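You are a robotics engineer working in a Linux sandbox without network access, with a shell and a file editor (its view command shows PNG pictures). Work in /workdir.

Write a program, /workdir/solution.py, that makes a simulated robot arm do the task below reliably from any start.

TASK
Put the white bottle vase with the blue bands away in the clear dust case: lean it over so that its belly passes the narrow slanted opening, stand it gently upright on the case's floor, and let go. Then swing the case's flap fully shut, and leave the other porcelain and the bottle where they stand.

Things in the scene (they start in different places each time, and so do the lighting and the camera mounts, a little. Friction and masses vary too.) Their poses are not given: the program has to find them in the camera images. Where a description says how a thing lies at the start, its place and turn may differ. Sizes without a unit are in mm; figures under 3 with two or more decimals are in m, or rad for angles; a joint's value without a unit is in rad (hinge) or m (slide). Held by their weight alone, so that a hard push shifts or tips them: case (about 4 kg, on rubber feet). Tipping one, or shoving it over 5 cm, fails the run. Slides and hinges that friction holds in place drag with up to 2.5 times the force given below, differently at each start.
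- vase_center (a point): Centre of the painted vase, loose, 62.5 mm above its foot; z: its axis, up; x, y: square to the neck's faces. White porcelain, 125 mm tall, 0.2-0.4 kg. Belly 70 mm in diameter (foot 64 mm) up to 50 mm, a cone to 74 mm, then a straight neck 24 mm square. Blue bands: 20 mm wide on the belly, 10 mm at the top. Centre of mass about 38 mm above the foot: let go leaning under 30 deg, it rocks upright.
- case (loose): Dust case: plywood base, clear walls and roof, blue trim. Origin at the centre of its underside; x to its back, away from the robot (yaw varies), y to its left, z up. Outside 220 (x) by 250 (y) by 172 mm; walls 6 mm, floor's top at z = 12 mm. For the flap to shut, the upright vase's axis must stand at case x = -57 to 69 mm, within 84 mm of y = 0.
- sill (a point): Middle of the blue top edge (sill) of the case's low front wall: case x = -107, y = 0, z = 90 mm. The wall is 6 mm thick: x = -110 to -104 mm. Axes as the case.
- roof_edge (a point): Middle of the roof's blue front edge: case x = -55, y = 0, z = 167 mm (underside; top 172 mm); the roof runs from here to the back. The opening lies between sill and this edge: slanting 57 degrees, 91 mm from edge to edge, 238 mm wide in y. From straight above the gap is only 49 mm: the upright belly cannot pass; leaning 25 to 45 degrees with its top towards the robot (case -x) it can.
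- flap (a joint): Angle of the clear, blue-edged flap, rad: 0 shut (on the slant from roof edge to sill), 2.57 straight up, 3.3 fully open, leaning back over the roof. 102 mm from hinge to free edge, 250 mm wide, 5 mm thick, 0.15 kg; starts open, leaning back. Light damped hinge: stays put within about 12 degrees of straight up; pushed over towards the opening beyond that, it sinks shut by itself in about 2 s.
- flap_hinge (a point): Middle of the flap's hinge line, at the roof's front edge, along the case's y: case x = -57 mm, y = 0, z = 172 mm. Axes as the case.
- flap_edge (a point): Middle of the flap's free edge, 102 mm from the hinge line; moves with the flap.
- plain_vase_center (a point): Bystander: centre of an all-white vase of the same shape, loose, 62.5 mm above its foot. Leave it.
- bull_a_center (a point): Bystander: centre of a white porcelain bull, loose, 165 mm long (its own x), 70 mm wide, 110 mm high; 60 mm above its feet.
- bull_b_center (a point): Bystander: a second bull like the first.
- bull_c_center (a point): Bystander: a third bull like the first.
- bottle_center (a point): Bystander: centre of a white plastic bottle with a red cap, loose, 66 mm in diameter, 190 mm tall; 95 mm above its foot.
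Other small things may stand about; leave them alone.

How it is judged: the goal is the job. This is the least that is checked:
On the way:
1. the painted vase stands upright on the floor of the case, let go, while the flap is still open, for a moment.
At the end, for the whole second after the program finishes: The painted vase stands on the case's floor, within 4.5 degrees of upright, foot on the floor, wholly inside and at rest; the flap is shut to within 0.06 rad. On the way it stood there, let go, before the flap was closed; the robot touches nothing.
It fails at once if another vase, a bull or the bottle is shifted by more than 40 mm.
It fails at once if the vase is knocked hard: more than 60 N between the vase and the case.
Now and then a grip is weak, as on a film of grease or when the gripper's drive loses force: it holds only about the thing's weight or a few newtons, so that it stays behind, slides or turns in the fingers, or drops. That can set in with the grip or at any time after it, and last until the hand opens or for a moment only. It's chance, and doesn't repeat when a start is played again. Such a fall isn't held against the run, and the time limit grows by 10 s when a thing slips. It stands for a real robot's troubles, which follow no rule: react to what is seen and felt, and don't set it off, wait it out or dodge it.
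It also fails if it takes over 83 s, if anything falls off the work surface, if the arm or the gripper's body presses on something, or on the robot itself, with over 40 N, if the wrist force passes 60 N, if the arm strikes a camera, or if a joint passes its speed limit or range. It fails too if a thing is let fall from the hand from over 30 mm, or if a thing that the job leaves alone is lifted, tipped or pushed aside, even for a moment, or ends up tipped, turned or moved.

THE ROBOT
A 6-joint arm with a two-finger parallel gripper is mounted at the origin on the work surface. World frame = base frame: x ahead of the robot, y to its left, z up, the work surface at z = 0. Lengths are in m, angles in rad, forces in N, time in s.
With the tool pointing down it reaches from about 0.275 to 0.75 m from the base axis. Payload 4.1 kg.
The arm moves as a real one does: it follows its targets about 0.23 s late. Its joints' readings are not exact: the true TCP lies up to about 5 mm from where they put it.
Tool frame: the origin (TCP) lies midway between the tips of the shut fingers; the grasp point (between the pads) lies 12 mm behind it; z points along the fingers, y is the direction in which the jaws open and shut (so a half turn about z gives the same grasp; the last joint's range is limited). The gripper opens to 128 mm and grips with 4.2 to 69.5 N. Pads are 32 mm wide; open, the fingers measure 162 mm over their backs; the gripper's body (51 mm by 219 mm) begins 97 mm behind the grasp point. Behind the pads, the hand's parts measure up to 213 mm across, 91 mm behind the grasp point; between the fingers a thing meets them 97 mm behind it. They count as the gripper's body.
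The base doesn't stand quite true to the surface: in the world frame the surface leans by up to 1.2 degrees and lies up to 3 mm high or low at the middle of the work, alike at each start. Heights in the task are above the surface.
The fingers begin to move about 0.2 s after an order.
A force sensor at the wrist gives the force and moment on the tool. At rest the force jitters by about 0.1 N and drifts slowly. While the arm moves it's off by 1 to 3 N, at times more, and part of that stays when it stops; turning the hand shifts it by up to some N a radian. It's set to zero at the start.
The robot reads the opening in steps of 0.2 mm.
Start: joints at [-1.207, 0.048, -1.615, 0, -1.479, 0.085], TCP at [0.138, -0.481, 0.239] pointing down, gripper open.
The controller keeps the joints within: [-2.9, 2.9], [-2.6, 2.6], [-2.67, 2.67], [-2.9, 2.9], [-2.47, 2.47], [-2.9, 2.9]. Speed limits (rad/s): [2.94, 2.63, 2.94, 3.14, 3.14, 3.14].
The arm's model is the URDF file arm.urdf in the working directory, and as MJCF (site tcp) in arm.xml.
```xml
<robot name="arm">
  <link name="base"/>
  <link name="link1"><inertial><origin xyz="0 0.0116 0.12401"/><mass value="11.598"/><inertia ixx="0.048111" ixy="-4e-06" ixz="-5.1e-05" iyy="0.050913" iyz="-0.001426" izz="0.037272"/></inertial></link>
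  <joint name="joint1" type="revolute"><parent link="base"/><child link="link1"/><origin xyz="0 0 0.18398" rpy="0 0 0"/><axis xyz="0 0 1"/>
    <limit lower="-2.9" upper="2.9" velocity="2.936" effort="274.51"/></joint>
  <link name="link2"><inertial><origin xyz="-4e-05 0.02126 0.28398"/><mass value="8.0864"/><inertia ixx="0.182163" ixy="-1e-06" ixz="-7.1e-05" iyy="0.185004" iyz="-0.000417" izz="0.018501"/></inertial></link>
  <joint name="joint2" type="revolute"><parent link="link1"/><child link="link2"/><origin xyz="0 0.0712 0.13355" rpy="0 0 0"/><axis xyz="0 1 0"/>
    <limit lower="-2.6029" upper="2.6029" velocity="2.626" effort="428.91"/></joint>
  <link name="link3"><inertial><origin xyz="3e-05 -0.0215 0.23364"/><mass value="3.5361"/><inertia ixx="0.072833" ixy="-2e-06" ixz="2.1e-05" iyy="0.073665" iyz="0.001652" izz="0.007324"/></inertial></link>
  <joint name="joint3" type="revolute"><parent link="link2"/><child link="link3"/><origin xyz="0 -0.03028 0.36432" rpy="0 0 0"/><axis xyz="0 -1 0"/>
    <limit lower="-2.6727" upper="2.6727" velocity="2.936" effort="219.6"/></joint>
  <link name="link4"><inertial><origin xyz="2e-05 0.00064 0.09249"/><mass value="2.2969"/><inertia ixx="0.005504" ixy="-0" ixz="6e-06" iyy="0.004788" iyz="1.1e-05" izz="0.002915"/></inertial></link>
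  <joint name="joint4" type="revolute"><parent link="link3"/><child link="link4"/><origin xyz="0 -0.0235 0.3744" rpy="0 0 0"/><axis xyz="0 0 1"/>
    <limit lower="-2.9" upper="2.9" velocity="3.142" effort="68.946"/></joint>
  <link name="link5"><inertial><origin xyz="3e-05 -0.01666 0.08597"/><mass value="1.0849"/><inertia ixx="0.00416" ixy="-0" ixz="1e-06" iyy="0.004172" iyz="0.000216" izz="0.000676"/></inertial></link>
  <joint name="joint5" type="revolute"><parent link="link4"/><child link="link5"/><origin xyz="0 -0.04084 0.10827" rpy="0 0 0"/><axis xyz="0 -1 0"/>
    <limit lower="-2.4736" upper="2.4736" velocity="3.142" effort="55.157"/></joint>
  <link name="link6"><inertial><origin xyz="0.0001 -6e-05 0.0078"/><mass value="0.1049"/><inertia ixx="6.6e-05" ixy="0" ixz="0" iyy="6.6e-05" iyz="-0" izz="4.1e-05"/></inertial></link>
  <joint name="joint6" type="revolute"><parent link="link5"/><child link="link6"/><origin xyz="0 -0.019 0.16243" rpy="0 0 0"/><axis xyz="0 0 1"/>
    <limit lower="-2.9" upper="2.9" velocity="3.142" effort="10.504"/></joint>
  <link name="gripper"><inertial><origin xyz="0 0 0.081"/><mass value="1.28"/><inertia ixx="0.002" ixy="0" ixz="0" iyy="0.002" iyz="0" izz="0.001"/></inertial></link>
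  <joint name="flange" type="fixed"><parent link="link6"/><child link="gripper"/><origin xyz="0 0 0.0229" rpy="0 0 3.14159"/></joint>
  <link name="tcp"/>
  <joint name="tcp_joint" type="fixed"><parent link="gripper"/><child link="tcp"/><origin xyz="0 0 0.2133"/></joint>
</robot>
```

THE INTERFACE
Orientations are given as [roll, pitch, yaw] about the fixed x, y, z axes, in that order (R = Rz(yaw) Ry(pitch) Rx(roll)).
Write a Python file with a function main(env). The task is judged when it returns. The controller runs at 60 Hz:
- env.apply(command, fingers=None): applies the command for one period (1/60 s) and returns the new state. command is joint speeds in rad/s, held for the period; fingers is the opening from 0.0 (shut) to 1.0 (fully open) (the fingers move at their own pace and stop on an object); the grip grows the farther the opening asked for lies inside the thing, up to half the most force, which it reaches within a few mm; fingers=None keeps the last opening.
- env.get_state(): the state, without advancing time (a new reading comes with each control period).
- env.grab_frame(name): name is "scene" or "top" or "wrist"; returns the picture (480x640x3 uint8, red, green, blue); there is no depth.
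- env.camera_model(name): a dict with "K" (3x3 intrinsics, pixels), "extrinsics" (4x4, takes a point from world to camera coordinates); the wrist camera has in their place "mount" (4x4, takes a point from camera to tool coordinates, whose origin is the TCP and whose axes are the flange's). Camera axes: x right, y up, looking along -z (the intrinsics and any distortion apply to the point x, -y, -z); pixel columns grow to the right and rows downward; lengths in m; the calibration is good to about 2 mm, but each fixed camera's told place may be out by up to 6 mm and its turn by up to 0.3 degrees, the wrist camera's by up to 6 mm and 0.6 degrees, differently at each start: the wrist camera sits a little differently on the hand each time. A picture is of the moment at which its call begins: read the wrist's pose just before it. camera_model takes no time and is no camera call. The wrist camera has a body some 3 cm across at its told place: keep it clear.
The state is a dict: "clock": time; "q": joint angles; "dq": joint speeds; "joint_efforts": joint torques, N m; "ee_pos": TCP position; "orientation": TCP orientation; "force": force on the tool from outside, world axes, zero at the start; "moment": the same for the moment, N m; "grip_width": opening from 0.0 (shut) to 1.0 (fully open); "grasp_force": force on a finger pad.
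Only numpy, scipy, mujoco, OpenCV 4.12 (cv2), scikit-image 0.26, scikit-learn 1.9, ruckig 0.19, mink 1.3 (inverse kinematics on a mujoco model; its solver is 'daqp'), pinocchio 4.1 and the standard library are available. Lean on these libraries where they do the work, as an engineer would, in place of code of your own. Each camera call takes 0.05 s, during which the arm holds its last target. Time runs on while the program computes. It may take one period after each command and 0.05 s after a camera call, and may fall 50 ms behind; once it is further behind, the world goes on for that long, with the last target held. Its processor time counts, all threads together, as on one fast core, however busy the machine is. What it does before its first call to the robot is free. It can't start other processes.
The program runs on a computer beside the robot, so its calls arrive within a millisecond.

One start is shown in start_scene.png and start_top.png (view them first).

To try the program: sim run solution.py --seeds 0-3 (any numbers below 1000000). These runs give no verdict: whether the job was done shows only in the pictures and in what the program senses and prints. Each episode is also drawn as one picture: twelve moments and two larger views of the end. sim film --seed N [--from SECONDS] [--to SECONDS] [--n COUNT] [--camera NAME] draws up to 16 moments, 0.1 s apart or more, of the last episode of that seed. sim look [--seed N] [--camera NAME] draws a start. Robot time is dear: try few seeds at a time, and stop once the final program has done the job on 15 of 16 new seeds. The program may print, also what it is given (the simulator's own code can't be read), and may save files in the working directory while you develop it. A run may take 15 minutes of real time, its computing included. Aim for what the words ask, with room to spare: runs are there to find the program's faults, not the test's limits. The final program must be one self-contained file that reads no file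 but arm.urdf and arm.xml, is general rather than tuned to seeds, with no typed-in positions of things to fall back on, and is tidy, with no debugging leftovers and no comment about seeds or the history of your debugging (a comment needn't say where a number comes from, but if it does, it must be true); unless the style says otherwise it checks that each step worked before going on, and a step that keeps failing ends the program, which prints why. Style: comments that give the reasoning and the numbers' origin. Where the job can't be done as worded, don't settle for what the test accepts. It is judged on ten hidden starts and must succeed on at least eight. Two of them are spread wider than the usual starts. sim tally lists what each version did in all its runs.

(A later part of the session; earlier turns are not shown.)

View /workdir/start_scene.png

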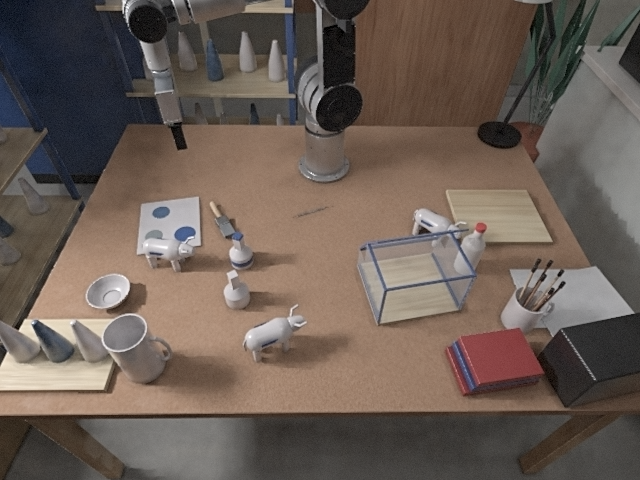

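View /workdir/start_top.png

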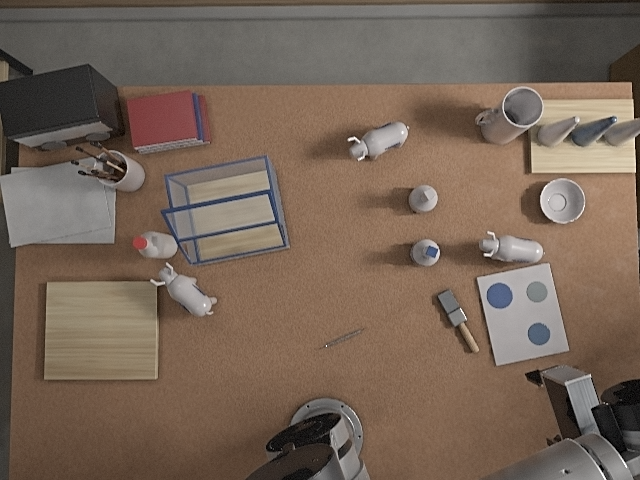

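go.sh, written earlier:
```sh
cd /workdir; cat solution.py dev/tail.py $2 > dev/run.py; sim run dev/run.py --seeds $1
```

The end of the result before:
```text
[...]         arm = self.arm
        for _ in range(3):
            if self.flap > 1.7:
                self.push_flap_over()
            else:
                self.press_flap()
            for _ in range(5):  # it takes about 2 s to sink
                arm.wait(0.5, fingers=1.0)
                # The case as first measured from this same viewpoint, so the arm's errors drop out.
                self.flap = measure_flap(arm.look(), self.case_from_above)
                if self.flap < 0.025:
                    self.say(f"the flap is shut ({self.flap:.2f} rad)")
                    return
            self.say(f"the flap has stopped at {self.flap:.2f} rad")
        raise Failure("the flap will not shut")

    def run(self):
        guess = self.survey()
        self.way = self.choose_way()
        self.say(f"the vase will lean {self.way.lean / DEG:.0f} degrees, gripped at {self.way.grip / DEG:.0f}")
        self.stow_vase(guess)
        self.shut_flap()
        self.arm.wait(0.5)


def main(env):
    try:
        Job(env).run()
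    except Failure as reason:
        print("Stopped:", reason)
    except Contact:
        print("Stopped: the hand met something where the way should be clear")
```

```bash
cd /workdir && wc -l solution.py && sed -n 1,420p solution.py
```

```bash
cd /workdir && sed -n 421,800p solution.py
```

```bash
cd /workdir && sed -n 801,1250p solution.py; cat dev/ed.py dev/go.sh dev/inj2.py
```

```text
1240 solution.py
"""Put the painted vase away in the dust case and shut the flap.

The fixed cameras find the case and the vase to about a centimetre. The opening leaves only
7 mm on either side of the belly, so everything is then measured again with the wrist camera,
whose mount is first calibrated on the hand's own fingers. The neck is gripped with the hand
already tilted towards the robot: with the vase upright under the roof, the fingers then still
pass below the roof's edge. The wrist camera watches the vase all the while it is held.

Poses are 4x4 matrices in m. A vase's frame has its origin at the centre of the foot.
"""
import os
from collections import namedtuple
from contextlib import suppress
from functools import cached_property
from itertools import islice, product

import cv2
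import mink
import mujoco
import numpy as np
from numpy.linalg import inv, norm
from ruckig import InputParameter, Ruckig, Trajectory
from scipy.interpolate import PchipInterpolator
from scipy.ndimage import map_coordinates
from scipy.optimize import least_squares, minimize
from scipy.spatial.transform import Rotation
from skimage.feature import peak_local_max

cv2.setNumThreads(1)  # all threads' time is charged, so more of them gain nothing

MM, DEG, DT = 1e-3, np.pi / 180, 1 / 60


class Failure(Exception):
    """A step cannot be done; the message says why."""


class Contact(Exception):
    """A move was stopped by an unexpected force."""


class Slipped(Exception):
    """The vase has moved in the fingers or left them."""


# ---------------------------------------------------------------- geometry

def pose(p=(0, 0, 0), turn=(0, 0, 0)):
    """Pose from a position and a rotation vector."""
    T = np.eye(4)
    T[:3, :3] = cv2.Rodrigues(np.asarray(turn, float))[0]
    T[:3, 3] = p
    return T


def at(x, y, z, yaw=0.0):
    """Upright pose at a position given in mm."""
    return pose(np.array([x, y, z]) * MM, (0, 0, yaw))


def nudge(x):
    """Small change of pose from three shifts in mm and three turns in degrees."""
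    return pose(x[:3] * MM, x[3:6] * DEG)


def tool(tilt):
    """Tool pointing down, then tilted so that the wrist moves to -x; jaws along y, camera on top."""
    return pose(turn=(0, -tilt, 0)) @ pose(turn=(np.pi, 0, 0))


def apply(T, points):
    return np.asarray(points) @ T[:3, :3].T + T[:3, 3]


def heading(T):
    return np.arctan2(T[1, 0], T[0, 0])


def wrap(angle, period=2 * np.pi):
    return (angle + period / 2) % period - period / 2


def between(A, B, step):
    """Poses on the straight way from A (left out) to B, `step` m or 5 * `step` rad apart at most."""
    turn = Rotation.from_matrix(A[:3, :3].T @ B[:3, :3]).as_rotvec()
    shift = B[:3, 3] - A[:3, 3]
    n = int(max(norm(shift), norm(turn) / 5) / step) + 1
    return [pose(s * shift) @ A @ pose(turn=s * turn) for s in np.arange(1, n + 1) / n]


def box(xs, ys, zs):
    """All points with these coordinates (mm): two of each give a box's corners."""
    return np.array(list(product(xs, ys, zs)), float) * MM


def rings(*radius_height):
    """Corners of a round body from (radius, height) pairs in mm."""
    a = np.arange(36) * 10 * DEG
    return np.vstack([np.c_[r * np.cos(a), r * np.sin(a), np.full(36, z)]
                      for r, z in radius_height]) * MM


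def box_distance(points, corners):
    """Least signed distance from the points to a box that is square to the axes."""
    d = np.maximum(corners.min(0) - points, points - corners.max(0))
    return (norm(np.maximum(d, 0), axis=1) + np.minimum(d.max(1), 0)).min()


# The vase, from the task; the cone's top and the band's height were read from wrist pictures.
BELLY = rings((32, 0), (35, 6), (35, 50), (15, 74))
FOOT = rings((32, 0), (35, 6), (35, 19))
BAND = rings((35, 20), (35, 40))
CONE = rings((35, 41), (35, 50), (15, 74))
NECK = box((-12, 12), (-12, 12), (74, 115))
CAP = box((-12.3, 12.3), (-12.3, 12.3), (115, 125))
NECK_WIDTH = 24 * MM
GRIP_HEIGHT = at(0, 0, 105)  # the middle of the pads' hold, about which a slipping vase turns

# The case, from the task; the blue bars' cross-sections were fitted to wrist pictures.
FLOOR = 12  # mm
CASE_BOX = box((-110, 110), (-125, 125), (0, 172))
FRONT_WALL = box((-110, -104), (-125, 125), (0, 90))
FLAP_BOX = box((0, 5), (-125, 125), (0, 102))
FLAP_UPRIGHT = 2.57
SLANT = at(-107, 0, 90) @ pose(turn=(0, np.arctan2(52, 77), 0))
CASE_BARS = [box((-110.1, -103.9), (-115, 115), (82, 90))] + [
    bar for side in (np.array([-1, -1]), np.array([1, 1])) for bar in (
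        apply(SLANT, box((-5.3, 1.8), side * (120.1, 124.4), (10, 85))),
        box((-85, -20), side * (118.4, 123.9), (12, 20.2)))]
FLAP_BARS = [box((0.8, 3.9), (-110, 110), (-0.9, 8.1)), box((0.8, 3.9), (-110, 110), (92, 102.2)),
             box((0.8, 3.9), (116.8, 124.7), (15, 90)), box((0.8, 3.9), (-124.7, -116.8), (15, 90))]

# Boxes round the bottle's body and cap, with 5 mm for the top camera's error.
BOTTLE_BOXES = [box((-38, 38), (-38, 38), (0, 165)), box((-22, 22), (-22, 22), (0, 190))]

# The hand, for clearance checks: points over its body (51 x 219 mm, from 103 mm behind the
# TCP), its half-open fingers, and the camera.
HAND_POINTS = np.vstack([box((-26, 0, 26), np.linspace(-110, 110, 12), (-103, -130, -160, -190)),
                         box((-16, 16), (-39, 39), (0, -25, -50, -75)),
                         box((57, 97), (3, 43), (-173, -213))])
HAND_BODY = box((-26, 17.5), (-110, 110), (-95, -150))  # as it hides things from the wrist camera
FULL_OPENING = 128 * MM
AJAR = 44 * MM / FULL_OPENING  # 10 mm on either side of the neck; hardly wider than the belly


def flap_pose(angle):
    """The flap in the case's frame: origin on the hinge, z towards the free edge."""
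    return at(-57, 0, 172) @ pose(turn=(0, angle - FLAP_UPRIGHT, 0))


def finger_solids(opening):
    """Each finger's tapering plate and the two halves of its V-grooved pad (fitted to wrist pictures)."""
    solids = []
    for side in (-1, 1):
        inner = opening * FULL_OPENING / 2 / MM
        ridge, groove, tip, root = (side * (inner + np.array(y)) for y in ((0, 9), (5.5, 9), (9, 15.4), (9, 18.2)))
        solids.append(np.vstack([box((-15.8, 15.8), tip, [0]), box((-15.8, 15.8), root, [-95])]))
        solids += [np.vstack([box((12.4 * half, 14.4 * half), ridge, (-57.5, 0)), box([0], groove, (-57.5, 0))])
                   for half in (-1, 1)]
    return solids


def grip(tilt):
    """The tool in the vase's frame. The pads' lowest corner stays 4 mm above the cone."""
    return at(0, 0, 78 + 16 * np.sin(tilt)) @ tool(tilt)


# ---------------------------------------------------------------- vision

def lookup(image, uv):
    return map_coordinates(image, np.moveaxis(uv[..., ::-1], -1, 0), order=1)


class View:
    """A picture and the camera's pose; for the wrist camera also the hand's pose and opening."""

    def __init__(self, image, K, camera, hand=None, opening=None):
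        self.image, self.K, self.hand, self.opening = image, K, hand, opening
        self.eye, self.axes = camera[:3, 3], camera[:3, :3]

    @cached_property
    def red(self):
        """Blue trim and black fingers are dark in this channel, all around them bright."""
        return self.image[..., 0].astype(np.float32)

    @cached_property
    def warmth(self):
        """Red minus blue: parts white porcelain from table and plywood, even on its shaded side."""
        return self.red - self.image[..., 2]

    @cached_property
    def blueness(self):
        """Free of the lighting: about -0.25 on the table, 0 on white, +0.25 on blue."""
        return -self.warmth / (self.red + self.image[..., 2] + 20)

    @cached_property
    def hidden(self):
        """Mask of what the hand covers in the wrist camera's picture."""
        if self.hand is None:
            return self.cover([])
        return self.cover([apply(self.hand, s) for s in finger_solids(self.opening) + [HAND_BODY]], 3)

    @cached_property
    def trim(self):
        """0..1: how much bluer than its surroundings a narrow line is."""
        size = 9 if self.hand is None else 35  # px, a little wider than the widest bar
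        ridge = cv2.morphologyEx(cv2.GaussianBlur(self.blueness, (0, 0), 0.7), cv2.MORPH_TOPHAT,
                                 np.ones((size, size), np.uint8))
        # Capped early, so that a long faint bar outweighs a short bright one such as a book's spine.
        return cv2.GaussianBlur(np.clip((ridge - 0.025) / (0.06 if self.hand is None else 0.15), 0, 1), (0, 0), 1.2)

    def project(self, points):
        c = (points - self.eye) @ self.axes
        return self.K[:2, 2] + self.K[0, 0] * c[..., :2] * (-1, 1) / c[..., 2:]

    def unproject(self, uv, height):
        x, y = (uv - self.K[:2, 2]) / self.K[0, 0]
        ray = self.axes @ (x, -y, -1)
        return self.eye + ray * (height - self.eye[2]) / ray[2]

    def hull(self, solid):
        return np.int32(np.round(cv2.convexHull(np.float32(self.project(solid)))))

    def cover(self, solids, margin=0):
        """Mask of the convex solids' silhouettes, grown by `margin` px."""
        mask = np.zeros(self.image.shape[:2], np.uint8)
        for solid in solids:
            cv2.fillConvexPoly(mask, self.hull(solid), 1)
        return cv2.dilate(mask, np.ones((2 * margin + 1,) * 2, np.uint8))

    def outline(self, solid, T, shortest):
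        """Points of the solid, about 6 px apart, on its silhouette when it stands at T, and the
        outward normals there. Sides under `shortest` px are left out."""
        uv = self.project(apply(T, solid))
        a = cv2.convexHull(np.float32(uv), returnPoints=False)[:, 0]
        b = np.roll(a, -1)
        length = norm(uv[b] - uv[a], axis=1)
        count = np.where(length >= shortest, np.clip(length // 6, 1, 30), 0).astype(int)
        side = np.repeat(np.arange(len(a)), count)
        s = ((np.arange(len(side)) - (np.cumsum(count) - count)[side] + 0.5) / count[side])[:, None]
        a, b = a[side], b[side]
        return solid[a] * (1 - s) + solid[b] * s, (uv[b] - uv[a])[:, ::-1] * (1, -1) / length[side, None]

    def edges(self, channel, uv, normals, reach):
        """The steepest rise within `reach` px along each normal, and whether it is a real edge."""
        t = np.arange(-reach - 1, reach + 1.1, 0.5)
        line = uv[:, None] + t[:, None] * normals[:, None]
        across = normals[:, None, ::-1] * (1, -1)
        profile = (lookup(getattr(self, channel), line + across)
                   + lookup(getattr(self, channel), line - across)) / 2
        rise = profile[:, 4:] - profile[:, :-4]
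        row, best = np.arange(len(uv)), rise.argmax(1)
        k = np.clip(best, 1, rise.shape[1] - 2)
        before, peak, after = rise[row, k - 1], rise[row, k], rise[row, k + 1]
        offset = t[k + 2] + 0.25 * (before - after) / np.minimum(before - 2 * peak + after, -1e-6)
        noise = 8 if channel == "red" else 4  # grey levels; colour is smoother than brightness
        return uv + offset[:, None] * normals, (best == k) & (peak > noise)


# A convex solid on body number `body` whose `channel` is lower inside its silhouette than outside.
Part = namedtuple("Part", "solid body channel shortest")


def fit_outlines(view, parts, place, sigma, reaches, masked=None):
    """Find x, near zero within `sigma`, so that the parts at the poses place(x) meet the picture's edges.

    Edges are sought anew within each of `reaches` (px), except under the mask masked(poses),
    by default the hand. Returns x and each part's share of visible outline that met an edge.
    """
    x = np.zeros(len(sigma))
    for reach in reaches:
        poses, found, expected = place(x), [], []
        mask = masked(poses) if masked else view.hidden
        for i, part in enumerate(parts):
            points, normals = view.outline(part.solid, poses[part.body], part.shortest)
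            uv = view.project(apply(poses[part.body], points))
            beyond = np.round(uv + 3 * normals).astype(int)
            seen = ((beyond > reach + 5) & (beyond < np.array(mask.shape[::-1]) - reach - 5)).all(1)
            seen[seen] = mask[beyond[seen, 1], beyond[seen, 0]] == 0
            expected.append(max(seen.sum(), 1))
            uv, real = view.edges(part.channel, uv[seen], normals[seen], reach)
            found.append((points[seen][real], normals[seen][real], uv[real], np.full(real.sum(), i)))
        points, normals, uv, owner = map(np.concatenate, zip(*found))
        body = np.array([part.body for part in parts])[owner]

        def misses(x):
            moved = np.array([apply(T, points) for T in place(x)])[body, np.arange(len(body))]
            return ((view.project(moved) - uv) * normals).sum(1)

        def residuals(x):
            # Cauchy loss on the edges only: scipy's own would weaken the prior as well.
            e, scale = misses(x), max(0.5, reach / 3)
            return np.r_[np.sign(e) * scale * np.sqrt(np.log1p((e / scale) ** 2)), x / sigma]

        # Solved for x + 1, because the solver sizes its first step by the starting point.
        x = least_squares(lambda y: residuals(y - 1), x + 1, method="lm", ftol=1e-3, xtol=1e-3).x - 1
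    return x, np.bincount(owner[np.abs(misses(x)) < 1.2], minlength=len(parts)) / expected


def best_shift(view, solids, mask, reach):
    """The shift, on a grid within `reach` mm, that makes these solids darkest against their surroundings.

    It gives the edge fit its start, which would else lock onto a wrong edge.
    """
    points, normals = map(np.vstack, zip(*(view.outline(s, np.eye(4), 8) for s in solids)))
    seen = lookup(1 - mask, view.project(points) + 3 * normals) == 1
    points, normals = points[seen][::2], normals[seen][::2]
    across = np.arange(-reach, reach + 0.1, 1.5)
    shifts = box(across, across, np.linspace(-reach, reach, 5)) @ view.axes.T
    uv = np.round(view.project(points + shifts[:, None])[:, :, None] + 2.5 * normals[:, None] * [[1], [-1]])
    red = view.red[np.int32(uv[..., 1]).clip(0, 479), np.int32(uv[..., 0]).clip(0, 639)]
    return pose(shifts[np.clip(red[..., 0] - red[..., 1], 0, 30).sum(1).argmax()])


def calibrate_mount(view, mount):
    """The wrist camera's true mount, from where the open fingers appear in its picture."""
    solids = finger_solids(view.opening)

    def masked(poses):
        return view.cover([apply(poses[0], s) for s in solids + [HAND_BODY]])

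    shift = best_shift(view, [apply(view.hand, s) for s in solids], masked([view.hand]), 9)
    start = inv(view.hand) @ shift @ view.hand

    def error(x):
        return start @ mount @ nudge(x) @ inv(mount)

    x, met = fit_outlines(view, [Part(s, 0, "red", 8) for s in solids], lambda x: [view.hand @ error(x)],
                          np.array([3, 3, 3, 0.3, 0.3, 0.3]), (5, 3, 2), masked)
    if min(met[0], met[3]) < 0.5:
        raise Failure("the fingers are not where the wrist camera should see them")
    return inv(error(x)) @ mount


def find_case(top, scene):
    """The case's pose, to about a centimetre, from its upper blue bars in the fixed cameras."""
    bars = np.vstack([box([-107], np.linspace(-122, 122, 14), [90]),
                      box((-54, 107), np.linspace(-122, 122, 14), [171]),
                      box(np.linspace(-54, 107, 9), (-122, 122), [171])])
    # Slide the bars over plan views of the top picture, one for each height, at each yaw.
    cell, rim = 5 * MM, 35
    xs, ys = np.arange(0.1, 1.05, cell), np.arange(-0.7, 0.7, cell)
    plans = {z: lookup(top.trim, top.project(np.stack(np.meshgrid(xs, ys, z, indexing="ij"), -1)))[..., 0]
             for z in set(bars[:, 2])}
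    guesses = []
    for yaw in np.arange(-60, 61, 3) * DEG:
        cells = np.round(apply(at(0, 0, 0, yaw), bars)[:, :2] / cell).astype(int) + rim
        score = sum(plans[z][i:i + len(xs) - 2 * rim, j:j + len(ys) - 2 * rim]
                    for (i, j), z in zip(cells, bars[:, 2]))
        i, j = np.unravel_index(score.argmax(), score.shape)
        guesses.append((score.max(), xs[i + rim] / MM, ys[j + rim] / MM, yaw))

    def cost(x):
        return -np.mean([lookup(v.trim, v.project(apply(at(x[0], x[1], 0, x[2]), bars))) for v in (top, scene)])

    simplex = np.vstack([np.zeros(3), np.diag([4, 4, 0.02])])
    best = min((minimize(cost, g[1:], method="Nelder-Mead",
                         options={"initial_simplex": simplex + g[1:], "xatol": 0.5, "fatol": 1e-3})
                for g in sorted(guesses)[-3:]), key=lambda fit: fit.fun)
    if best.fun > -0.08:
        raise Failure("the case is not to be seen")
    return at(best.x[0], best.x[1], 0, best.x[2])


def find_flap(views, case, lowest, highest):
    """The angle in this range at which the flap's free edge best lies on blue, and how well (0..1)."""
    frame = np.vstack([box([2.5], np.linspace(-110, 110, 16), [97]), box([2.5], (-121, 121), (55, 70, 85))])
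    angles = np.arange(lowest, highest, 0.01)
    points = np.array([apply(case @ flap_pose(a), frame) for a in angles])
    score = np.mean([lookup(v.trim, v.project(points)).mean(1) for v in views], 0)
    return angles[score.argmax()], score.max()


def measure_flap(view, case):
    """The flap's angle, for a case whose pose is exact: where its free edge's bar is best outlined."""
    angles, scores = np.arange(-0.09, 3.4, 0.015), []
    for angle in angles:
        T = case @ flap_pose(angle)
        points, normals = view.outline(FLAP_BARS[1], T, 60)
        uv = view.project(apply(T, points))
        scores.append(np.clip(lookup(view.red, uv + 1.5 * normals) - lookup(view.red, uv - 1.5 * normals), 0, 40).mean()
                      * (lookup(view.blueness, uv - 3 * normals) > -0.02).mean())
    return angles[np.argmax(scores)]


def fit_case(view, case, flap, doubt, covered=()):
    """Refine the case's pose, so far good to `doubt` mm, and the flap's angle in a wrist picture."""
    parts = [Part(b, 0, "red", 25) for b in CASE_BARS] + [Part(b, 1, "red", 25) for b in FLAP_BARS]
    mask = view.hidden | view.cover(covered, 6)
    hinge_bar = apply(flap_pose(flap), FLAP_BARS[0])
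    case = best_shift(view, [apply(case, b) for b in CASE_BARS + [hinge_bar]], mask, doubt) @ case
    middle = at(-80, 0, 130)  # turning about the opening's middle keeps turns and shifts apart

    def place(x):
        T = case @ middle @ nudge(x) @ inv(middle)
        return [T, T @ flap_pose(flap + x[6] * DEG)]

    sigma = np.r_[np.full(3, 2.0), np.full(3, doubt / 40), 3]
    x, met = fit_outlines(view, parts, place, sigma, (8, 5, 3, 2), lambda poses: mask)
    if min(met[0], (met[1] + met[3]) / 2, met[len(CASE_BARS)]) < 0.3:  # the sill, the slants, the hinge
        raise Failure("the case's opening does not show clearly in the wrist camera")
    return place(x)[0], flap + x[6] * DEG


def find_bottles(top):
    """Foot poses under small round red patches: the bottle is the one thing as tall as the hand gets low."""
    red, green = top.red, top.image[..., 1]
    mask = np.uint8(cv2.GaussianBlur((red - green) / (red + green + 20), (0, 0), 1.0) > 0.24)
    _, _, stats, centres = cv2.connectedComponentsWithStats(mask)
    # The cap is about 14 px across.
    return [pose(top.unproject(centre, 0.185) * (1, 1, 0)) for (_, _, w, h, area), centre in zip(stats, centres)
            if area > 60 and max(w, h) < 26]


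ALIKE = 0.8  # in match(), the vase scores about 0.9; other things, or the vase otherwise posed, 0.6 to 0.8


def match(view, vase, slack=12):
    """Correlate the picture with a drawing of the vase, shifted level by up to `slack` mm.
```

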